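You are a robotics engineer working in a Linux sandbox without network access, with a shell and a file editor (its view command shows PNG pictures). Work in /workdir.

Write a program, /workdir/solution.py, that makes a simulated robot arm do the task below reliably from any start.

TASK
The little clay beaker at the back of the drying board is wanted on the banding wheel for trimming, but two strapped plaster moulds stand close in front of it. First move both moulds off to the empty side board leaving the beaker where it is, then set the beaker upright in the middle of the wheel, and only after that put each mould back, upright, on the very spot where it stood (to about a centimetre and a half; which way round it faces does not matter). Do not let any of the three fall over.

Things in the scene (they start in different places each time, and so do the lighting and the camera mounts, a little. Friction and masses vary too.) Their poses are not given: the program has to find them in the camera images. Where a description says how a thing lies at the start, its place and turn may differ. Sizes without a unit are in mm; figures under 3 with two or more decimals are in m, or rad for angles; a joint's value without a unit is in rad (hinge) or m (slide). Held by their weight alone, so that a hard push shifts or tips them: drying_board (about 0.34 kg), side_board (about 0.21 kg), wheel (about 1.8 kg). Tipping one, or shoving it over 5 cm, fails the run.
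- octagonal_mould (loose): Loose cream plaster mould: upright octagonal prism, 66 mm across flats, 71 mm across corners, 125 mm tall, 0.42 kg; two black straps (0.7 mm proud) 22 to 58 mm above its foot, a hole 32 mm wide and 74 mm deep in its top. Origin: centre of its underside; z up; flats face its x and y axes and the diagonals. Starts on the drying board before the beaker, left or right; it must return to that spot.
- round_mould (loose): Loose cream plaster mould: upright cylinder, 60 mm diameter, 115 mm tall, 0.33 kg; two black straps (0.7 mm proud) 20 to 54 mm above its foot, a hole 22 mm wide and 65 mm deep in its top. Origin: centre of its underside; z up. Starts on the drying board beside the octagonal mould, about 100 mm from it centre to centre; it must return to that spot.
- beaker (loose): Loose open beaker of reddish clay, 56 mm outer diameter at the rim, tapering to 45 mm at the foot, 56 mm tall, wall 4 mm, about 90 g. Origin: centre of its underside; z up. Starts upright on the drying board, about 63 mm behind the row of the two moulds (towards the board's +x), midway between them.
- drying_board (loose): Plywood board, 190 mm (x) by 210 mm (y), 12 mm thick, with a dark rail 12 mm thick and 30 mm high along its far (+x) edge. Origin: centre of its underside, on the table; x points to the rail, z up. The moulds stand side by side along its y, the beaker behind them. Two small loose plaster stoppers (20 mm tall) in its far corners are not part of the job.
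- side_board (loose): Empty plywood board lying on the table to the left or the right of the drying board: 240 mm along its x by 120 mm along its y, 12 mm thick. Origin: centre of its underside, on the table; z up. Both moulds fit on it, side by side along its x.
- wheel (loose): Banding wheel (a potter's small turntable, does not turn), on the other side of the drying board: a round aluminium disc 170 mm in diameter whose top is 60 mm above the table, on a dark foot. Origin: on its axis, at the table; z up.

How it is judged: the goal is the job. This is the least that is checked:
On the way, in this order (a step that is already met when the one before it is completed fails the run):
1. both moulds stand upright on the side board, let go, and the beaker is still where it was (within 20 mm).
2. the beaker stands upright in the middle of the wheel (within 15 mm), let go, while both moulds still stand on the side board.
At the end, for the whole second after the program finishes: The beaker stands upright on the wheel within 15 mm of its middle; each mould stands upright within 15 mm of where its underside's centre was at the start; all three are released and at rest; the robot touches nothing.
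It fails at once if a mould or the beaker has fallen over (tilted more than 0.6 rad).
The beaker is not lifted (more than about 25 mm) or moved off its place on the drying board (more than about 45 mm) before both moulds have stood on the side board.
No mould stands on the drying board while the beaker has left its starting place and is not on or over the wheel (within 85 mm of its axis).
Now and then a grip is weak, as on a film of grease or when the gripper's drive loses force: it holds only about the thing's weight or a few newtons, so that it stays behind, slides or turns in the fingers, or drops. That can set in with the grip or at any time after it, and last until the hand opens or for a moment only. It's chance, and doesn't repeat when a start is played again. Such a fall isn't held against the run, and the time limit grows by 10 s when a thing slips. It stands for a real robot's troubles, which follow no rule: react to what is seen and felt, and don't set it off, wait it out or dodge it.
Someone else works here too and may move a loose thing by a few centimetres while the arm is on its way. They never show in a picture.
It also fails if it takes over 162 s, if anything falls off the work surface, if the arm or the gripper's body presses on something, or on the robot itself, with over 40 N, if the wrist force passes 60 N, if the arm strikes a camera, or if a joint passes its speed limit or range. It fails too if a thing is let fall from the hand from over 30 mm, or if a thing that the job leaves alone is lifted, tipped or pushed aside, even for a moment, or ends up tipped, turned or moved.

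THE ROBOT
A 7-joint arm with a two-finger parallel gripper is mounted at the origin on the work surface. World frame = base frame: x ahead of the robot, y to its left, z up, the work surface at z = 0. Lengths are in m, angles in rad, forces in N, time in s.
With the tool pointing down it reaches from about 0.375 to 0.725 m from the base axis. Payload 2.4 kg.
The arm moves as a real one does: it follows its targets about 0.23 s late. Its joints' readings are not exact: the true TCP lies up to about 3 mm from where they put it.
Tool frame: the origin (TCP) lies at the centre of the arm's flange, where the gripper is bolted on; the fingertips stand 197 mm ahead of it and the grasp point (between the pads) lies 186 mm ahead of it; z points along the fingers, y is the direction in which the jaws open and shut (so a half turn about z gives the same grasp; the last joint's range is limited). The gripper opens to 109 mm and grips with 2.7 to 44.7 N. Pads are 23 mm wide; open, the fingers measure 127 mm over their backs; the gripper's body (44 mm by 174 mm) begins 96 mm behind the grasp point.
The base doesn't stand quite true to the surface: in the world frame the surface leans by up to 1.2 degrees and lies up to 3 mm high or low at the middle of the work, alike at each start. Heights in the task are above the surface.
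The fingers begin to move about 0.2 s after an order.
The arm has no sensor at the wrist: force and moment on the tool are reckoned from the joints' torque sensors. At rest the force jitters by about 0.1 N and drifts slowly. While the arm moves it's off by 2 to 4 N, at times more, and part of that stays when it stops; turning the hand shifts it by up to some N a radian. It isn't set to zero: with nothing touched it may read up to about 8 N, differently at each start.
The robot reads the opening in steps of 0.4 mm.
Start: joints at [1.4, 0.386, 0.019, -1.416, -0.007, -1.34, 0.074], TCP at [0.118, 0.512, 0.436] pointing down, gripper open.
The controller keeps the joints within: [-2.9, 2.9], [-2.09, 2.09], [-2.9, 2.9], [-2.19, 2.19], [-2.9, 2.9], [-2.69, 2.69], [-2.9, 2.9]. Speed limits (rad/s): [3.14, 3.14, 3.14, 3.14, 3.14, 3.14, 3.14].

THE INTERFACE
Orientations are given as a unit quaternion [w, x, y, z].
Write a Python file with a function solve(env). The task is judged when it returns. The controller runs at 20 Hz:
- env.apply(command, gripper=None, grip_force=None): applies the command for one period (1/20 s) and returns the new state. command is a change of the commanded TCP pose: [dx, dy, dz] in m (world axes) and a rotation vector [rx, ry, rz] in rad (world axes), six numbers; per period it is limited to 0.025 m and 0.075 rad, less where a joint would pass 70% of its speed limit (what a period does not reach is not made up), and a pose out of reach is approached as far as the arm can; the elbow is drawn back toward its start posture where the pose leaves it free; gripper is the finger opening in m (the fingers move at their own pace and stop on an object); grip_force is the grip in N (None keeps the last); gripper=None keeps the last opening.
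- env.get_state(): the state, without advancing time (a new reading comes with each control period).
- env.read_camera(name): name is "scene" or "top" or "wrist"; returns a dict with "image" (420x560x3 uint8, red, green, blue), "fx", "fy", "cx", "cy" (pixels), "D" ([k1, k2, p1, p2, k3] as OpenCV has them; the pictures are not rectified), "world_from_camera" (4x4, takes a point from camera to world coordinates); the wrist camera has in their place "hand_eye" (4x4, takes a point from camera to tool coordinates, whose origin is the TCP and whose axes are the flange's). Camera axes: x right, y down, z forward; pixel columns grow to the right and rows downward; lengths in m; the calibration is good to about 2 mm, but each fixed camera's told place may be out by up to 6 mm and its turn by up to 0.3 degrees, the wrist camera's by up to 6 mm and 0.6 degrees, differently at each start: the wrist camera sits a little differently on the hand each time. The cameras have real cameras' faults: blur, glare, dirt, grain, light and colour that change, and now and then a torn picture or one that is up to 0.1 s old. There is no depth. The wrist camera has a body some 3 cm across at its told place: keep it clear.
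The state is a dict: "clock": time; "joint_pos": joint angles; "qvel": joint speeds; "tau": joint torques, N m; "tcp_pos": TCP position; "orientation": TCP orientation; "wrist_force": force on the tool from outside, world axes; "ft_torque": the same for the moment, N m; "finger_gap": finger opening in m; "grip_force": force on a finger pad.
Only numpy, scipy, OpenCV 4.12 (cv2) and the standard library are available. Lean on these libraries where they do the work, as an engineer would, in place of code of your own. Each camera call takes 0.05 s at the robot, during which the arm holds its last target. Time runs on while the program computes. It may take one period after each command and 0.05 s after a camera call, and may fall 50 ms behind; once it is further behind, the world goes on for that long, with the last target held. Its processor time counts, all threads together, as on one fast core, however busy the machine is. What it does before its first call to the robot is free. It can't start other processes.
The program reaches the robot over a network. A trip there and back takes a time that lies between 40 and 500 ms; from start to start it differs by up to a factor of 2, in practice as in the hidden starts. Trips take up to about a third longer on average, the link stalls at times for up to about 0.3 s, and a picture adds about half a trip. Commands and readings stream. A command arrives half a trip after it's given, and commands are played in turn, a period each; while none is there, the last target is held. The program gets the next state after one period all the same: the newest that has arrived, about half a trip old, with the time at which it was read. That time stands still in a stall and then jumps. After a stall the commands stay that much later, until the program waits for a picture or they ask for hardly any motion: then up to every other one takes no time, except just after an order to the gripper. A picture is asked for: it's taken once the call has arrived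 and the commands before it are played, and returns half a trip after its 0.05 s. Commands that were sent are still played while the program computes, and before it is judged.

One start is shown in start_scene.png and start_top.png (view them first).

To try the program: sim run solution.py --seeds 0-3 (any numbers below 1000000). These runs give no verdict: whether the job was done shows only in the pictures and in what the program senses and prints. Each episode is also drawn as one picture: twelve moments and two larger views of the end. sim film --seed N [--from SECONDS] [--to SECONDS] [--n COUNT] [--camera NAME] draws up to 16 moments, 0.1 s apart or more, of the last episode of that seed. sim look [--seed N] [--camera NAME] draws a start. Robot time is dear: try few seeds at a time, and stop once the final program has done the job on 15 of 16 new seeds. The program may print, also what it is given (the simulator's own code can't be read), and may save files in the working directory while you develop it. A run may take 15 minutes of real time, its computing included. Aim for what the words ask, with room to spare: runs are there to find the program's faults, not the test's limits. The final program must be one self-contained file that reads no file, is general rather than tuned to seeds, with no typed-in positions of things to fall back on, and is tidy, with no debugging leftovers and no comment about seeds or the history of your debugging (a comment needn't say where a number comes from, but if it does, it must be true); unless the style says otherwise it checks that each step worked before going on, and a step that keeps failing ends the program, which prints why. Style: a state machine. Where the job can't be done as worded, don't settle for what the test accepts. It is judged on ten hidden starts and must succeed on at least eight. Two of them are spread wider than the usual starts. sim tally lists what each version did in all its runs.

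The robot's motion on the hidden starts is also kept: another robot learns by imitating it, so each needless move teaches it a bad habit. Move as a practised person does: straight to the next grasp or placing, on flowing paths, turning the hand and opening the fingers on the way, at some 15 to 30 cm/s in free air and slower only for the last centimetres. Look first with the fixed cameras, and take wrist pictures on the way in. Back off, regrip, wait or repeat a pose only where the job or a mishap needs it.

View /workdir/start_scene.png

View /workdir/start_top.png

```bash
cd /workdir; ls -la; sim --help; sim run --help; sim look --help; sim film --help; nproc; python3 -c "import numpy,scipy,cv2;print(numpy.__version__,scipy.__version__,cv2.__version__)"
```

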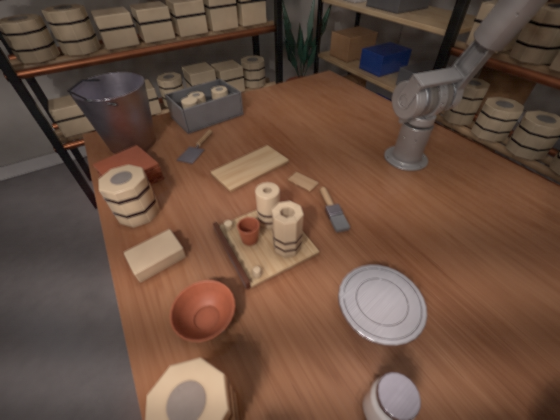

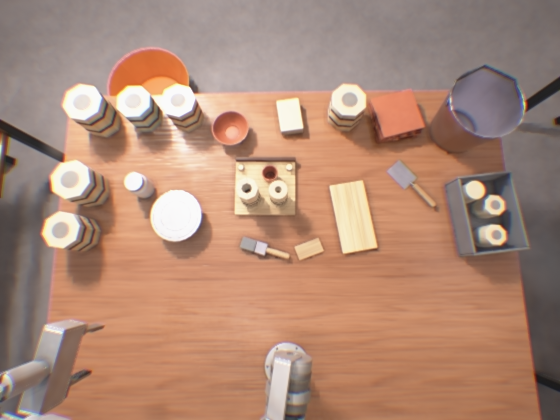

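```text
total 520
drwxr-xr-x  3 agent agent   4096 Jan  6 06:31 .
drwxr-xr-x 23 root  root    4096 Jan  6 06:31 ..
drwxr-xr-x  2 agent agent   4096 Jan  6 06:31 pics
-rw-r--r--  1 agent agent 276765 Jan  1  1970 start_scene.png
-rw-r--r--  1 agent agent 237657 Jan  1  1970 start_top.png
usage: sim [-h] {run,look,film,tally} ...

positional arguments:
  {run,look,film,tally}

options:
  -h, --help            show this help message and exit
usage: sim run [-h] [--seeds SEEDS] [--film] program

positional arguments:
  program

options:
  -h, --help     show this help message and exit
  --seeds SEEDS
  --film
usage: sim look [-h] [--seed SEED] [--camera CAMERA]

options:
  -h, --help       show this help message and exit
  --seed SEED
  --camera CAMERA
usage: sim film [-h] [--seed SEED] [--from START] [--to STOP] [--n N]
                [--camera CAMERA]

options:
  -h, --help       show this help message and exit
  --seed SEED
  --from START
  --to STOP
  --n N
  --camera CAMERA
4
2.3.5 1.16.1 4.12.0
```

```bash
cd /workdir; mkdir -p data; cat > grab.py <<'E'
import numpy as np, pickle, time, os
def solve(env):
    out={}
    s=env.get_state(); out['s']=s
    for n in ['top','scene','wrist','top','scene']:
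        c=env.read_camera(n); out.setdefault(n,[]).append(c)
        print(n,env.get_state()['clock'],{k:np.round(v,4).tolist() for k,v in c.items() if k!='image'})
    print(s)
    k=len(os.listdir('/workdir/data'))
    pickle.dump(out,open('/workdir/data/g%d_%d.pkl'%(k,int(c['image'].sum())%1000),'wb'))
E
time sim run grab.py --seeds 0-1; ls data pics; sim look --seed 2; sim tally
```

```text
seed 0: ran (1.95 s)
  peaks (forces smoothed over 0.04 s; joint_speed as a share of its limit): {'wrist_N': 0.26, 'joint_speed': 0.0}
  printed:
    top 0.1 {'fx': 341.2938, 'fy': 340.9525, 'cx': 281.1888, 'cy': 210.3488, 'D': [-0.0533, 0.0613, 0.0001, 0.0002, -0.0203], 'world_from_camera': [[-0.0073, -0.9854, 0.1702, 0.3268], [-1.0, 0.0065, -0.0048, 0.0097], [0.0036, -0.1702, -0.9854, 1.1659], [0.0, 0.0, 0.0, 1.0]]}
    scene 0.225 {'fx': 286.9611, 'fy': 286.9611, 'cx': 279.5, 'cy': 209.5, 'D': [-0.0058, 0.0002, 0.0, 0.0, 0.0], 'world_from_camera': [[-0.853, 0.3704, -0.3677, 0.808], [0.5216, 0.6284, -0.5771, 0.4925], [0.0173, -0.684, -0.7293, 0.6299], [0.0, 0.0, 0.0, 1.0]]}
    wrist 0.35 {'fx': 430.85, 'fy': 430.85, 'cx': 278.7125, 'cy': 175.375, 'D': [0.16, -0.22, 0.0, 0.0, 0.0], 'hand_eye': [[-0.0, -0.9754, -0.2205, 0.0659], [1.0, -0.0001, 0.0002, 0.0137], [-0.0002, -0.2205, 0.9754, 0.0192], [0.0, 0.0, 0.0, 1.0]]}
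    top 0.4917 {'fx': 341.2938, 'fy': 340.9525, 'cx': 281.1888, 'cy': 210.3488, 'D': [-0.0533, 0.0613, 0.0001, 0.0002, -0.0203], 'world_from_camera': [[-0.0073, -0.9854, 0.1702, 0.3268], [-1.0, 0.0065, -0.0048, 0.0097], [0.0036, -0.1702, -0.9854, 1.1659], [0.0, 0.0, 0.0, 1.0]]}
    scene 0.625 {'fx': 286.9611, 'fy': 286.9611, 'cx': 279.5, 'cy': 209.5, 'D': [-0.0058, 0.0002, 0.0, 0.0, 0.0], 'world_from_camera': [[-0.853, 0.3704, -0.3677, 0.808], [0.5216, 0.6284, -0.5771, 0.4925], [0.0173, -0.684, -0.7293, 0.6299], [0.0, 0.0, 0.0, 1.0]]}
    {'clock': 0.0, 'joint_pos': array([ 1.40235054,  0.38573108,  0.02191251, -1.41927057, -0.00477114,
           -1.33779924,  0.07287102]), 'qvel': array([-1.84879417e-03, -9.91737163e-04, -1.05021326e-03,  3.75199115e-05,
            8.07657242e-04,  1.85413194e-03,  1.09720062e-03]), 'tau': array([  0.39197096, -25.47590272,  -0.61942408,   8.6788886 ,
             0.06793951,  -0.55122485,  -0.09237902]), 'tcp_pos': array([0.11483807, 0.51203099, 0.43464346]), 'orientation': array([-0.00093977,  0.780427  ,  0.62524406, -0.00163531]), 'wrist_force': array([ 1.72975328,  1.59746436, -2.5655783 ]), 'ft_torque': array([ 0.21449379, -0.40551662, -0.10846259]), 'grip_force': 0.0, 'finger_gap': 0.109028}
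seed 1: ran (2.29 s)
  peaks (forces smoothed over 0.04 s; joint_speed as a share of its limit): {'wrist_N': 0.26, 'joint_speed': 0.0}
  printed:
    top 0.15 {'fx': 341.2938, 'fy': 340.9525, 'cx': 281.1888, 'cy': 210.3488, 'D': [-0.0533, 0.0613, 0.0001, 0.0002, -0.0203], 'world_from_camera': [[-0.0199, -0.9838, 0.1784, 0.3095], [-0.9998, 0.02, -0.0011, 0.0203], [-0.0025, -0.1784, -0.984, 1.1872], [0.0, 0.0, 0.0, 1.0]]}
    scene 0.3417 {'fx': 286.9611, 'fy': 286.9611, 'cx': 279.5, 'cy': 209.5, 'D': [-0.0058, 0.0002, 0.0, 0.0, 0.0], 'world_from_camera': [[-0.834, 0.3923, -0.388, 0.8103], [0.5516, 0.611, -0.5679, 0.471], [0.0143, -0.6876, -0.7259, 0.5915], [0.0, 0.0, 0.0, 1.0]]}
    wrist 0.5333 {'fx': 430.85, 'fy': 430.85, 'cx': 278.7125, 'cy': 175.375, 'D': [0.16, -0.22, 0.0, 0.0, 0.0], 'hand_eye': [[-0.0, -0.9754, -0.2205, 0.0659], [1.0, -0.0001, 0.0002, 0.0137], [-0.0002, -0.2205, 0.9754, 0.0192], [0.0, 0.0, 0.0, 1.0]]}
    top 0.7333 {'fx': 341.2938, 'fy': 340.9525, 'cx': 281.1888, 'cy': 210.3488, 'D': [-0.0533, 0.0613, 0.0001, 0.0002, -0.0203], 'world_from_camera': [[-0.0199, -0.9838, 0.1784, 0.3095], [-0.9998, 0.02, -0.0011, 0.0203], [-0.0025, -0.1784, -0.984, 1.1872], [0.0, 0.0, 0.0, 1.0]]}
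    scene 0.9333 {'fx': 286.9611, 'fy': 286.9611, 'cx': 279.5, 'cy': 209.5, 'D': [-0.0058, 0.0002, 0.0, 0.0, 0.0], 'world_from_camera': [[-0.834, 0.3923, -0.388, 0.8103], [0.5516, 0.611, -0.5679, 0.471], [0.0143, -0.6876, -0.7259, 0.5915], [0.0, 0.0, 0.0, 1.0]]}
    {'clock': 0.0, 'joint_pos': array([ 1.40235746,  0.38573742,  0.02190286, -1.41927745, -0.00476918,
           -1.33778094,  0.07285735]), 'qvel': array([-0.00166499, -0.00052493,  0.00134793,  0.00112493,  0.00096544,
            0.00090002,  0.00145732]), 'tau': array([ -0.12616631, -23.92271802,  -0.8039369 ,   9.47902087,
            -0.44490532,   0.5018953 ,  -0.08196344]), 'tcp_pos': array([0.11483835, 0.51203269, 0.43463801]), 'orientation': array([-0.0009409 ,  0.7804235 ,  0.62524844, -0.00163294]), 'wrist_force': array([-0.23927154, -2.75432336, -0.69479384]), 'ft_torque': array([-0.1202123 ,  0.02989927, -0.09339568]), 'grip_force': 0.0, 'finger_gap': 0.109028}
2 run
data:
g0_613.pkl
g1_732.pkl

pics:
picture: /workdir/pics/look_1.png
version 1, grab.py: 2 runs, on seeds 0-1; peak wrist force 0 N, highest fall 0 mm, largest shift of a thing to be left alone 0 mm
The program as it stands hasn't run.

real	0m7.617s
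user	0m0.036s
sys	0m0.000s
```

```bash
cd /workdir; cat > grab.py <<'E'
import numpy as np, pickle, time, os
def solve(env):
    out={}
    s=env.get_state(); out['s']=s
    for n in ['top','scene','wrist','top','scene']:
        c=env.read_camera(n); out.setdefault(n,[]).append(c)
    k=len(os.listdir('/workdir/data'))
    pickle.dump(out,open('/workdir/data/g%02d_%d.pkl'%(k,int(c['image'].sum())%1000),'wb'))
    print(k,int(c['image'].sum())%1000, env.get_state()['clock'])
E
mv data/g0_613.pkl data/g00_0.pkl; mv data/g1_732.pkl data/g01_0.pkl
sim run grab.py --seeds 2-11 | grep -v peaks; ls data pics
cat > mont.py <<'E'
import pickle,glob,cv2,numpy as np
fs=sorted(glob.glob('data/g*.pkl'))
for n in ['top','scene']:
    ims=[pickle.load(open(f,'rb'))[n][0]['image'][:,:,::-1] for f in fs]
    cv2.imwrite(f'm_{n}.png',np.vstack([np.hstack(ims[i:i+3]) for i in range(0,12,3)]))
E
python3 mont.py
```

View /workdir/m_top.png

View /workdir/m_scene.png

```text
seed 2: ran (2.24 s)
  printed:
    2 503 0.9083
seed 3: ran (2.24 s)
  printed:
    5 471 0.9
seed 4: ran (1.97 s)
  printed:
    3 452 0.6417
seed 5: ran (2.48 s)
  printed:
    4 312 1.125
seed 6: ran (2.29 s)
  printed:
    6 675 0.95
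seed 7: ran (2.05 s)
  printed:
    7 77 0.7167
seed 8: ran (2.0 s)
  printed:
    8 643 0.6667
seed 9: ran (2.16 s)
  printed:
    9 89 0.825
seed 10: ran (2.23 s)
  printed:
    10 816 0.8917
seed 11: ran (2.31 s)
  printed:
    11 635 0.9667
10 run
data:
g00_0.pkl
g01_0.pkl
g02_503.pkl
g03_452.pkl
g04_312.pkl
g05_471.pkl
g06_675.pkl
g07_77.pkl
g08_643.pkl
g09_89.pkl
g10_816.pkl
g11_635.pkl

pics:
look_1.png
```

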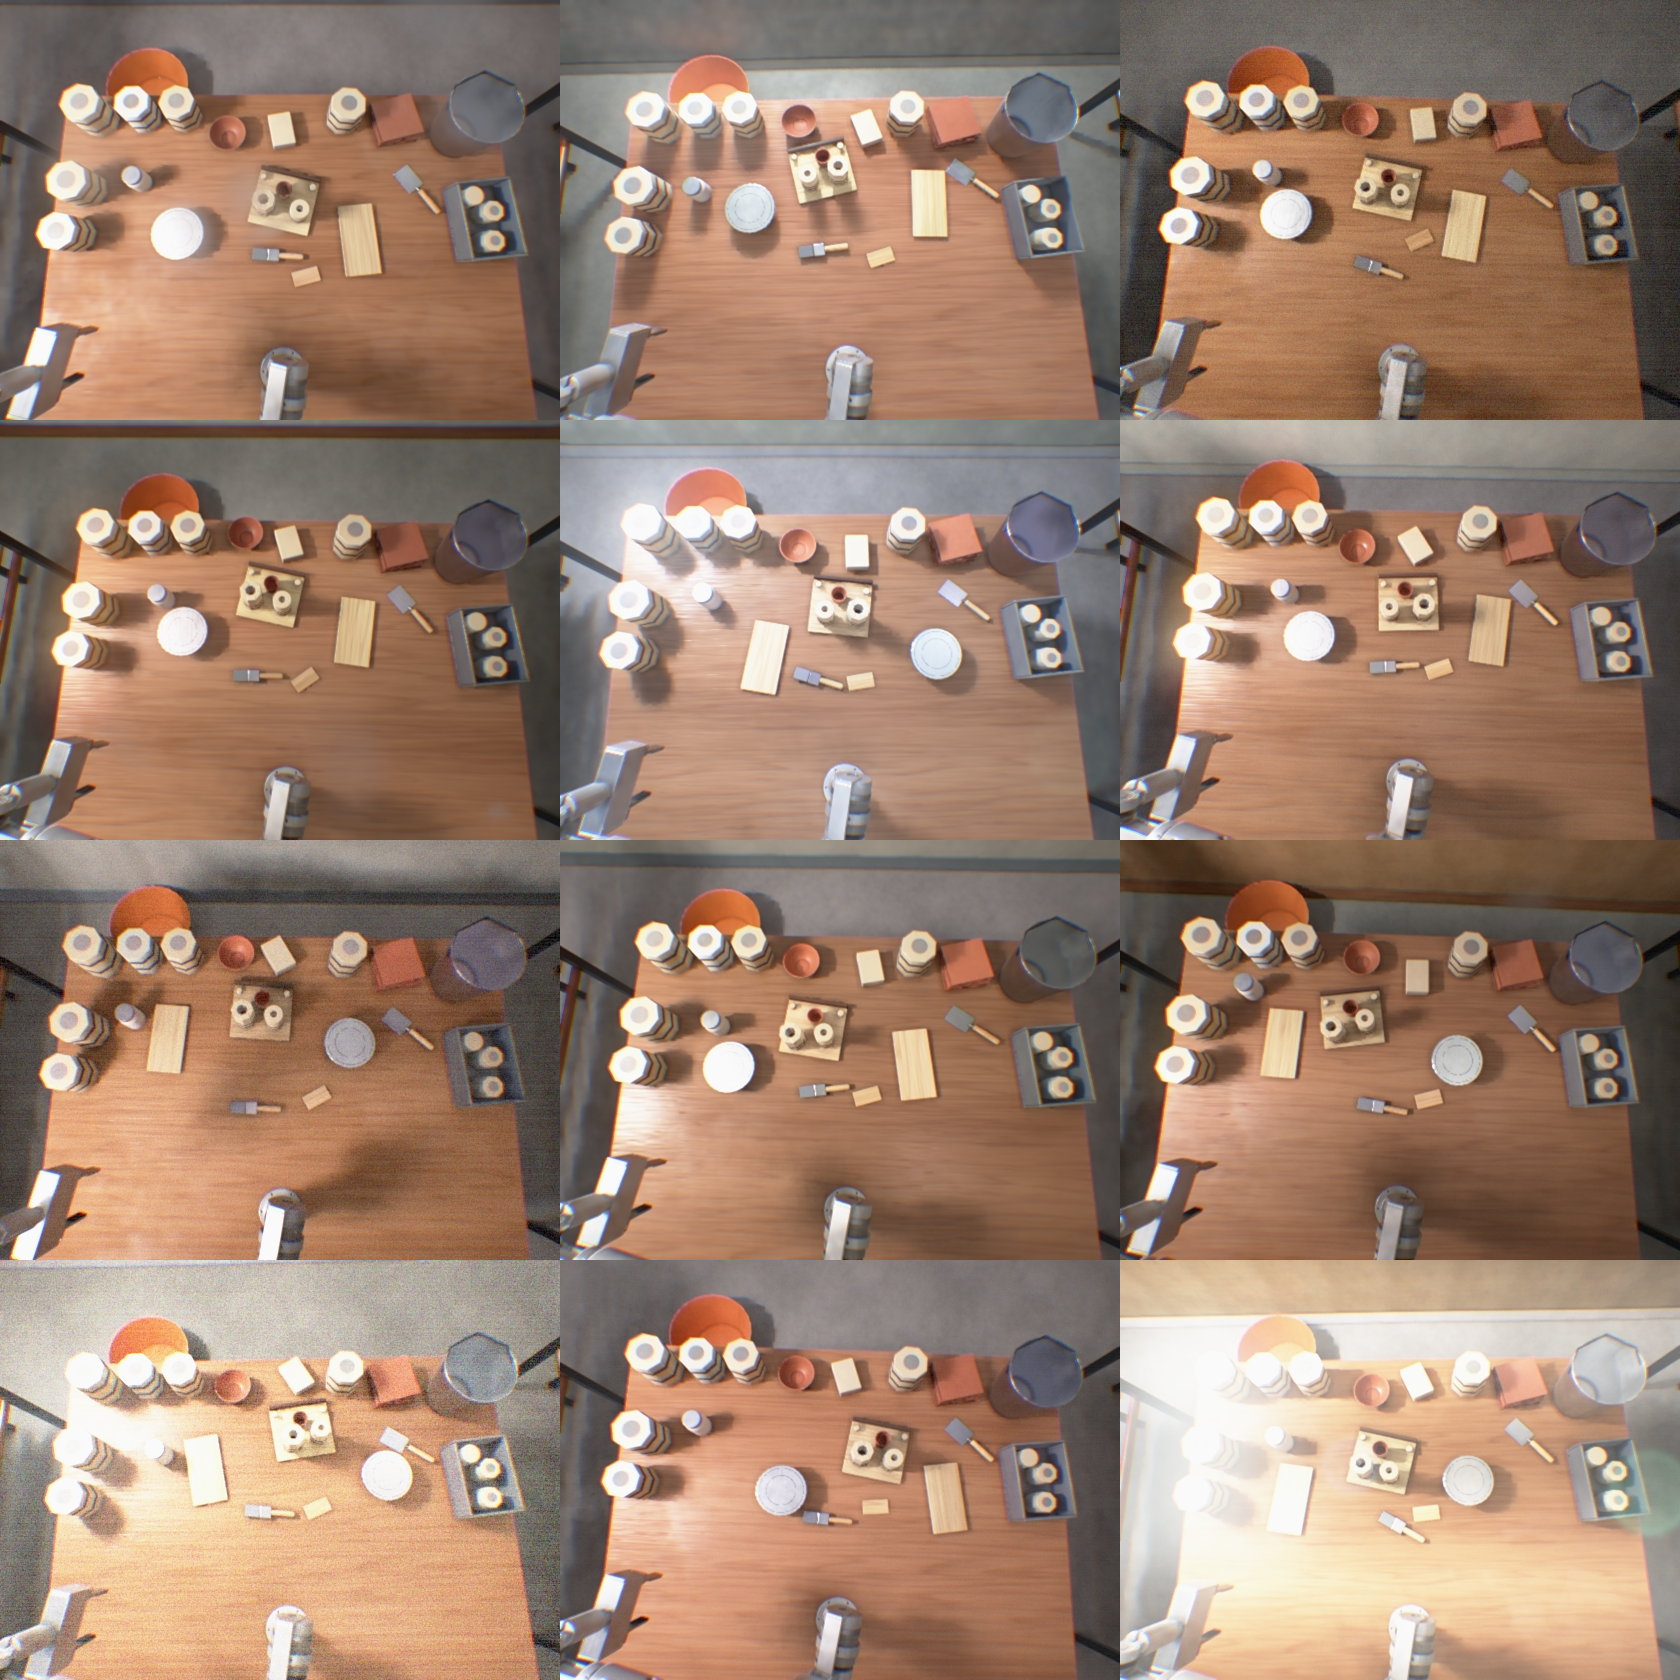

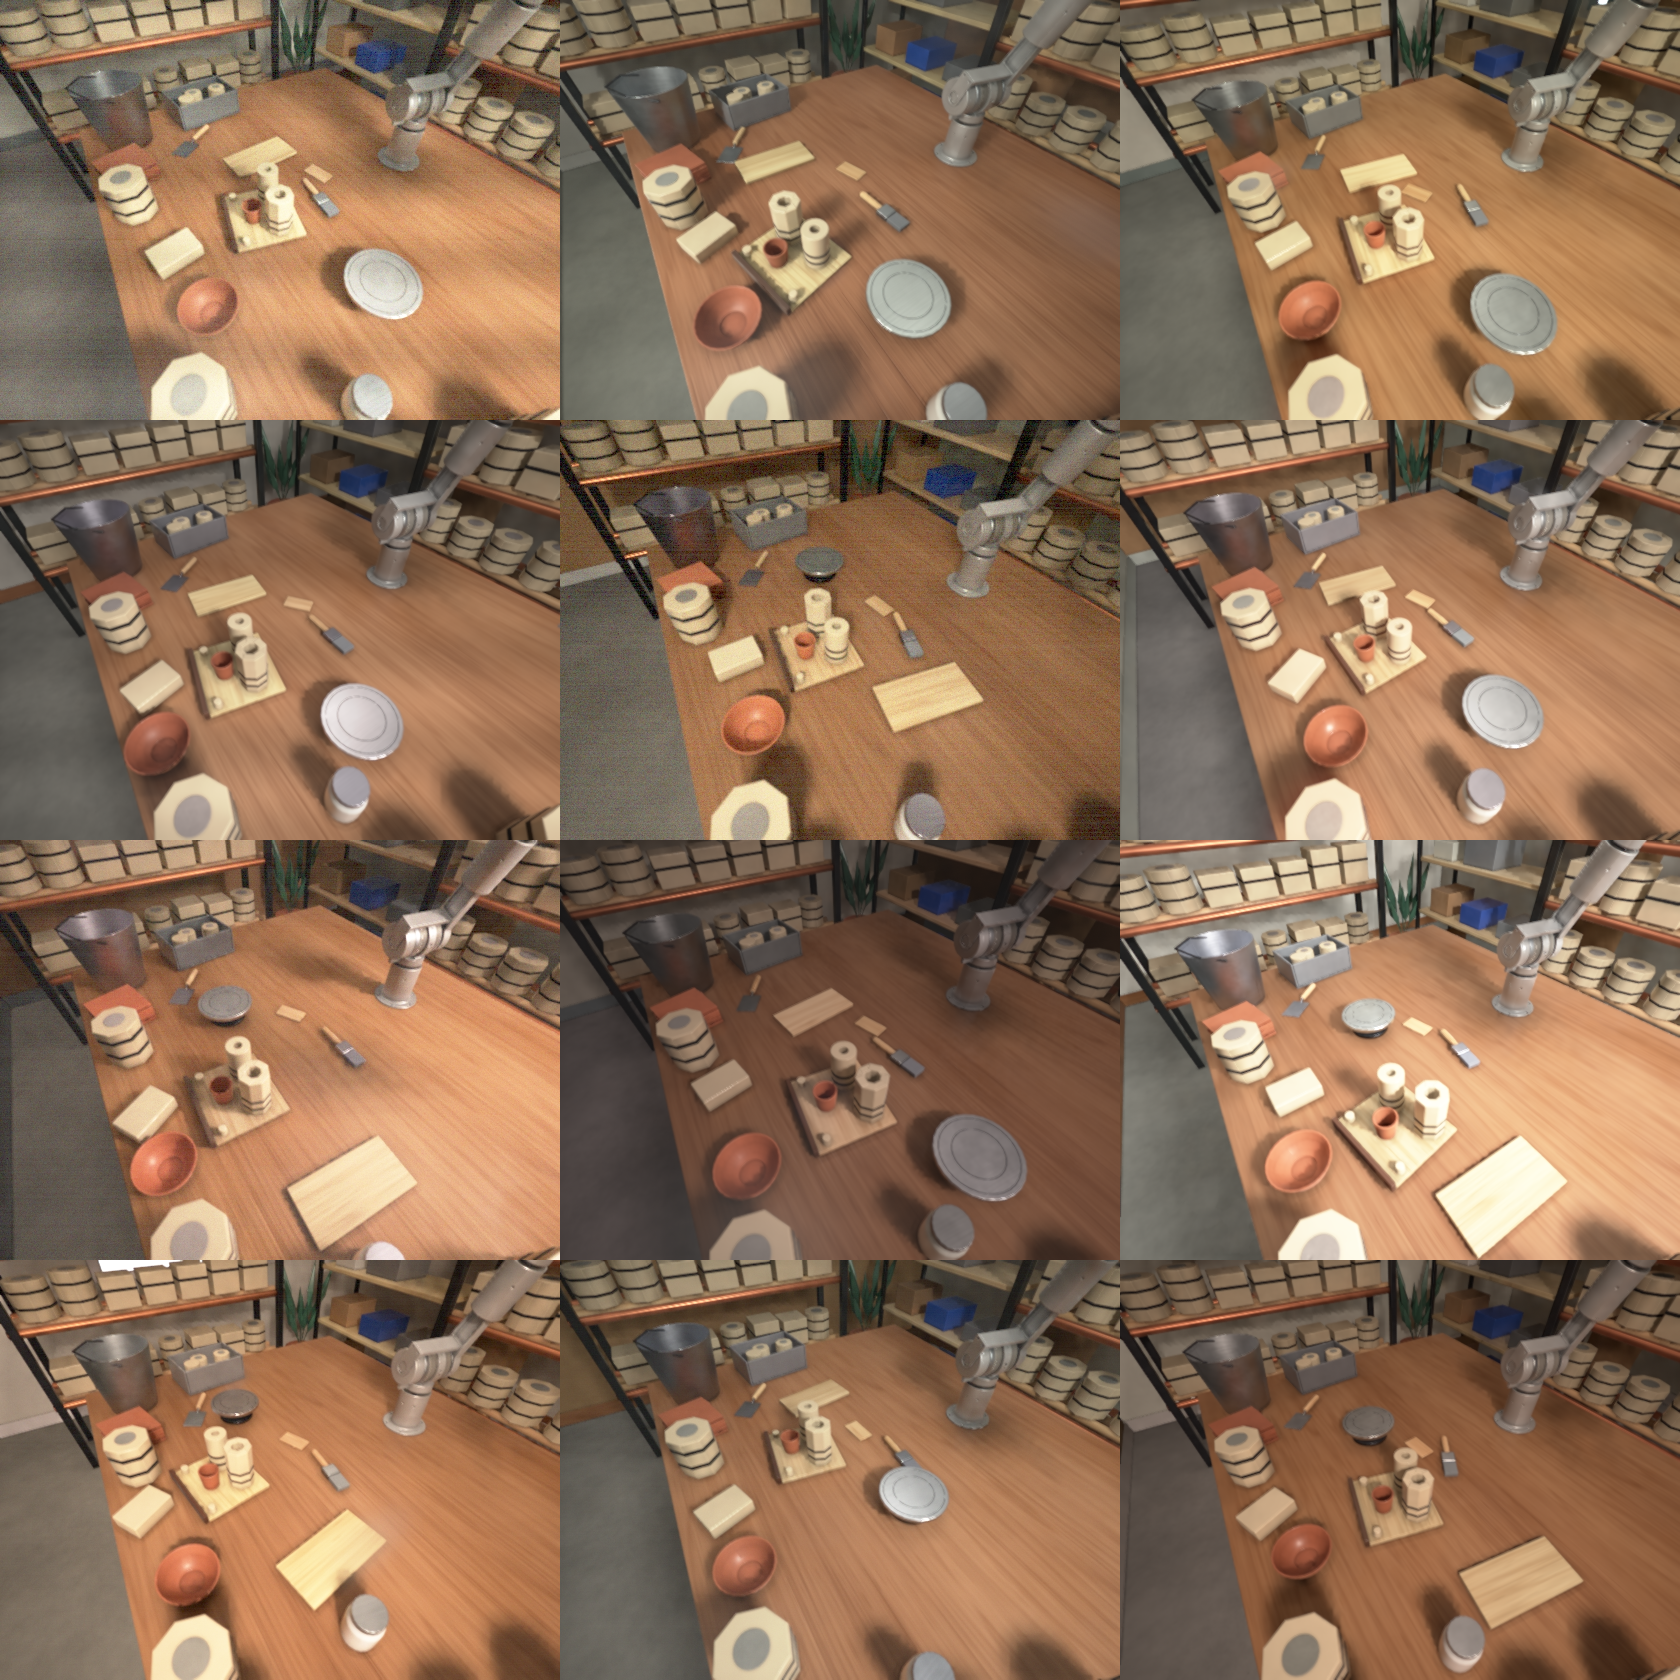

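```bash
cd /workdir; cat > mont2.py <<'E'
import pickle,glob,cv2,numpy as np
fs=sorted(glob.glob('data/g*.pkl'))
def proj(c,P):
    T=np.linalg.inv(c['world_from_camera']);K=np.array([[c['fx'],0,c['cx']],[0,c['fy'],c['cy']],[0,0,1]])
    return cv2.projectPoints(P.reshape(-1,3),cv2.Rodrigues(T[:3,:3])[0],T[:3,3],K,np.array(c['D'],float))[0].reshape(-1,2)
for n in ['top','scene']:
    ims=[]
    for f in fs:
        c=pickle.load(open(f,'rb'))[n][0]
        u,v=proj(c,np.array([0.56,0.0,0.05]))[0].astype(int)
        w=60 if n=='top' else 80
        ims.append(cv2.resize(c['image'][v-w:v+w,u-w:u+w,::-1],(420,420),interpolation=cv2.INTER_CUBIC))
    cv2.imwrite(f'm_{n}.png',np.vstack([np.hstack(ims[i:i+4]) for i in range(0,12,4)]))
ims=[pickle.load(open(f,'rb'))['wrist'][0]['image'][:,:,::-1] for f in fs]
cv2.imwrite(f'm_w.png',np.vstack([np.hstack(ims[i:i+3]) for i in range(0,6,3)]))
for f in fs:
    d=pickle.load(open(f,'rb')); print(np.round(d['wrist'][0]['hand_eye'][:3],4).ravel(), d['wrist'][0]['fx'])
E
python3 mont2.py
```

View /workdir/m_top.png

View /workdir/m_scene.png

View /workdir/m_w.png

```text
[-0.000e+00 -9.754e-01 -2.205e-01  6.590e-02  1.000e+00 -1.000e-04
  2.000e-04  1.370e-02 -2.000e-04 -2.205e-01  9.754e-01  1.920e-02] 430.84999999999997
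[-0.000e+00 -9.754e-01 -2.205e-01  6.590e-02  1.000e+00 -1.000e-04
  2.000e-04  1.370e-02 -2.000e-04 -2.205e-01  9.754e-01  1.920e-02] 430.84999999999997
[-0.000e+00 -9.754e-01 -2.205e-01  6.590e-02  1.000e+00 -1.000e-04
  2.000e-04  1.370e-02 -2.000e-04 -2.205e-01  9.754e-01  1.920e-02] 430.84999999999997
[-0.000e+00 -9.754e-01 -2.205e-01  6.590e-02  1.000e+00 -1.000e-04
  2.000e-04  1.370e-02 -2.000e-04 -2.205e-01  9.754e-01  1.920e-02] 430.84999999999997
[-0.000e+00 -9.754e-01 -2.205e-01  6.590e-02  1.000e+00 -1.000e-04
  2.000e-04  1.370e-02 -2.000e-04 -2.205e-01  9.754e-01  1.920e-02] 430.84999999999997
[-0.000e+00 -9.754e-01 -2.205e-01  6.590e-02  1.000e+00 -1.000e-04
  2.000e-04  1.370e-02 -2.000e-04 -2.205e-01  9.754e-01  1.920e-02] 430.84999999999997
[-0.000e+00 -9.754e-01 -2.205e-01  6.590e-02  1.000e+00 -1.000e-04
  2.000e-04  1.370e-02 -2.000e-04 -2.205e-01  9.754e-01  1.920e-02] 430.84999999999997
[-0.000e+00 -9.754e-01 -2.205e-01  6.590e-02  1.000e+00 -1.000e-04
  2.000e-04  1.370e-02 -2.000e-04 -2.205e-01  9.754e-01  1.920e-02] 430.84999999999997
[-0.000e+00 -9.754e-01 -2.205e-01  6.590e-02  1.000e+00 -1.000e-04
  2.000e-04  1.370e-02 -2.000e-04 -2.205e-01  9.754e-01  1.920e-02] 430.84999999999997
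[-0.000e+00 -9.754e-01 -2.205e-01  6.590e-02  1.000e+00 -1.000e-04
  2.000e-04  1.370e-02 -2.000e-04 -2.205e-01  9.754e-01  1.920e-02] 430.84999999999997
[-0.000e+00 -9.754e-01 -2.205e-01  6.590e-02  1.000e+00 -1.000e-04
  2.000e-04  1.370e-02 -2.000e-04 -2.205e-01  9.754e-01  1.920e-02] 430.84999999999997
[-0.000e+00 -9.754e-01 -2.205e-01  6.590e-02  1.000e+00 -1.000e-04
  2.000e-04  1.370e-02 -2.000e-04 -2.205e-01  9.754e-01  1.920e-02] 430.84999999999997
```

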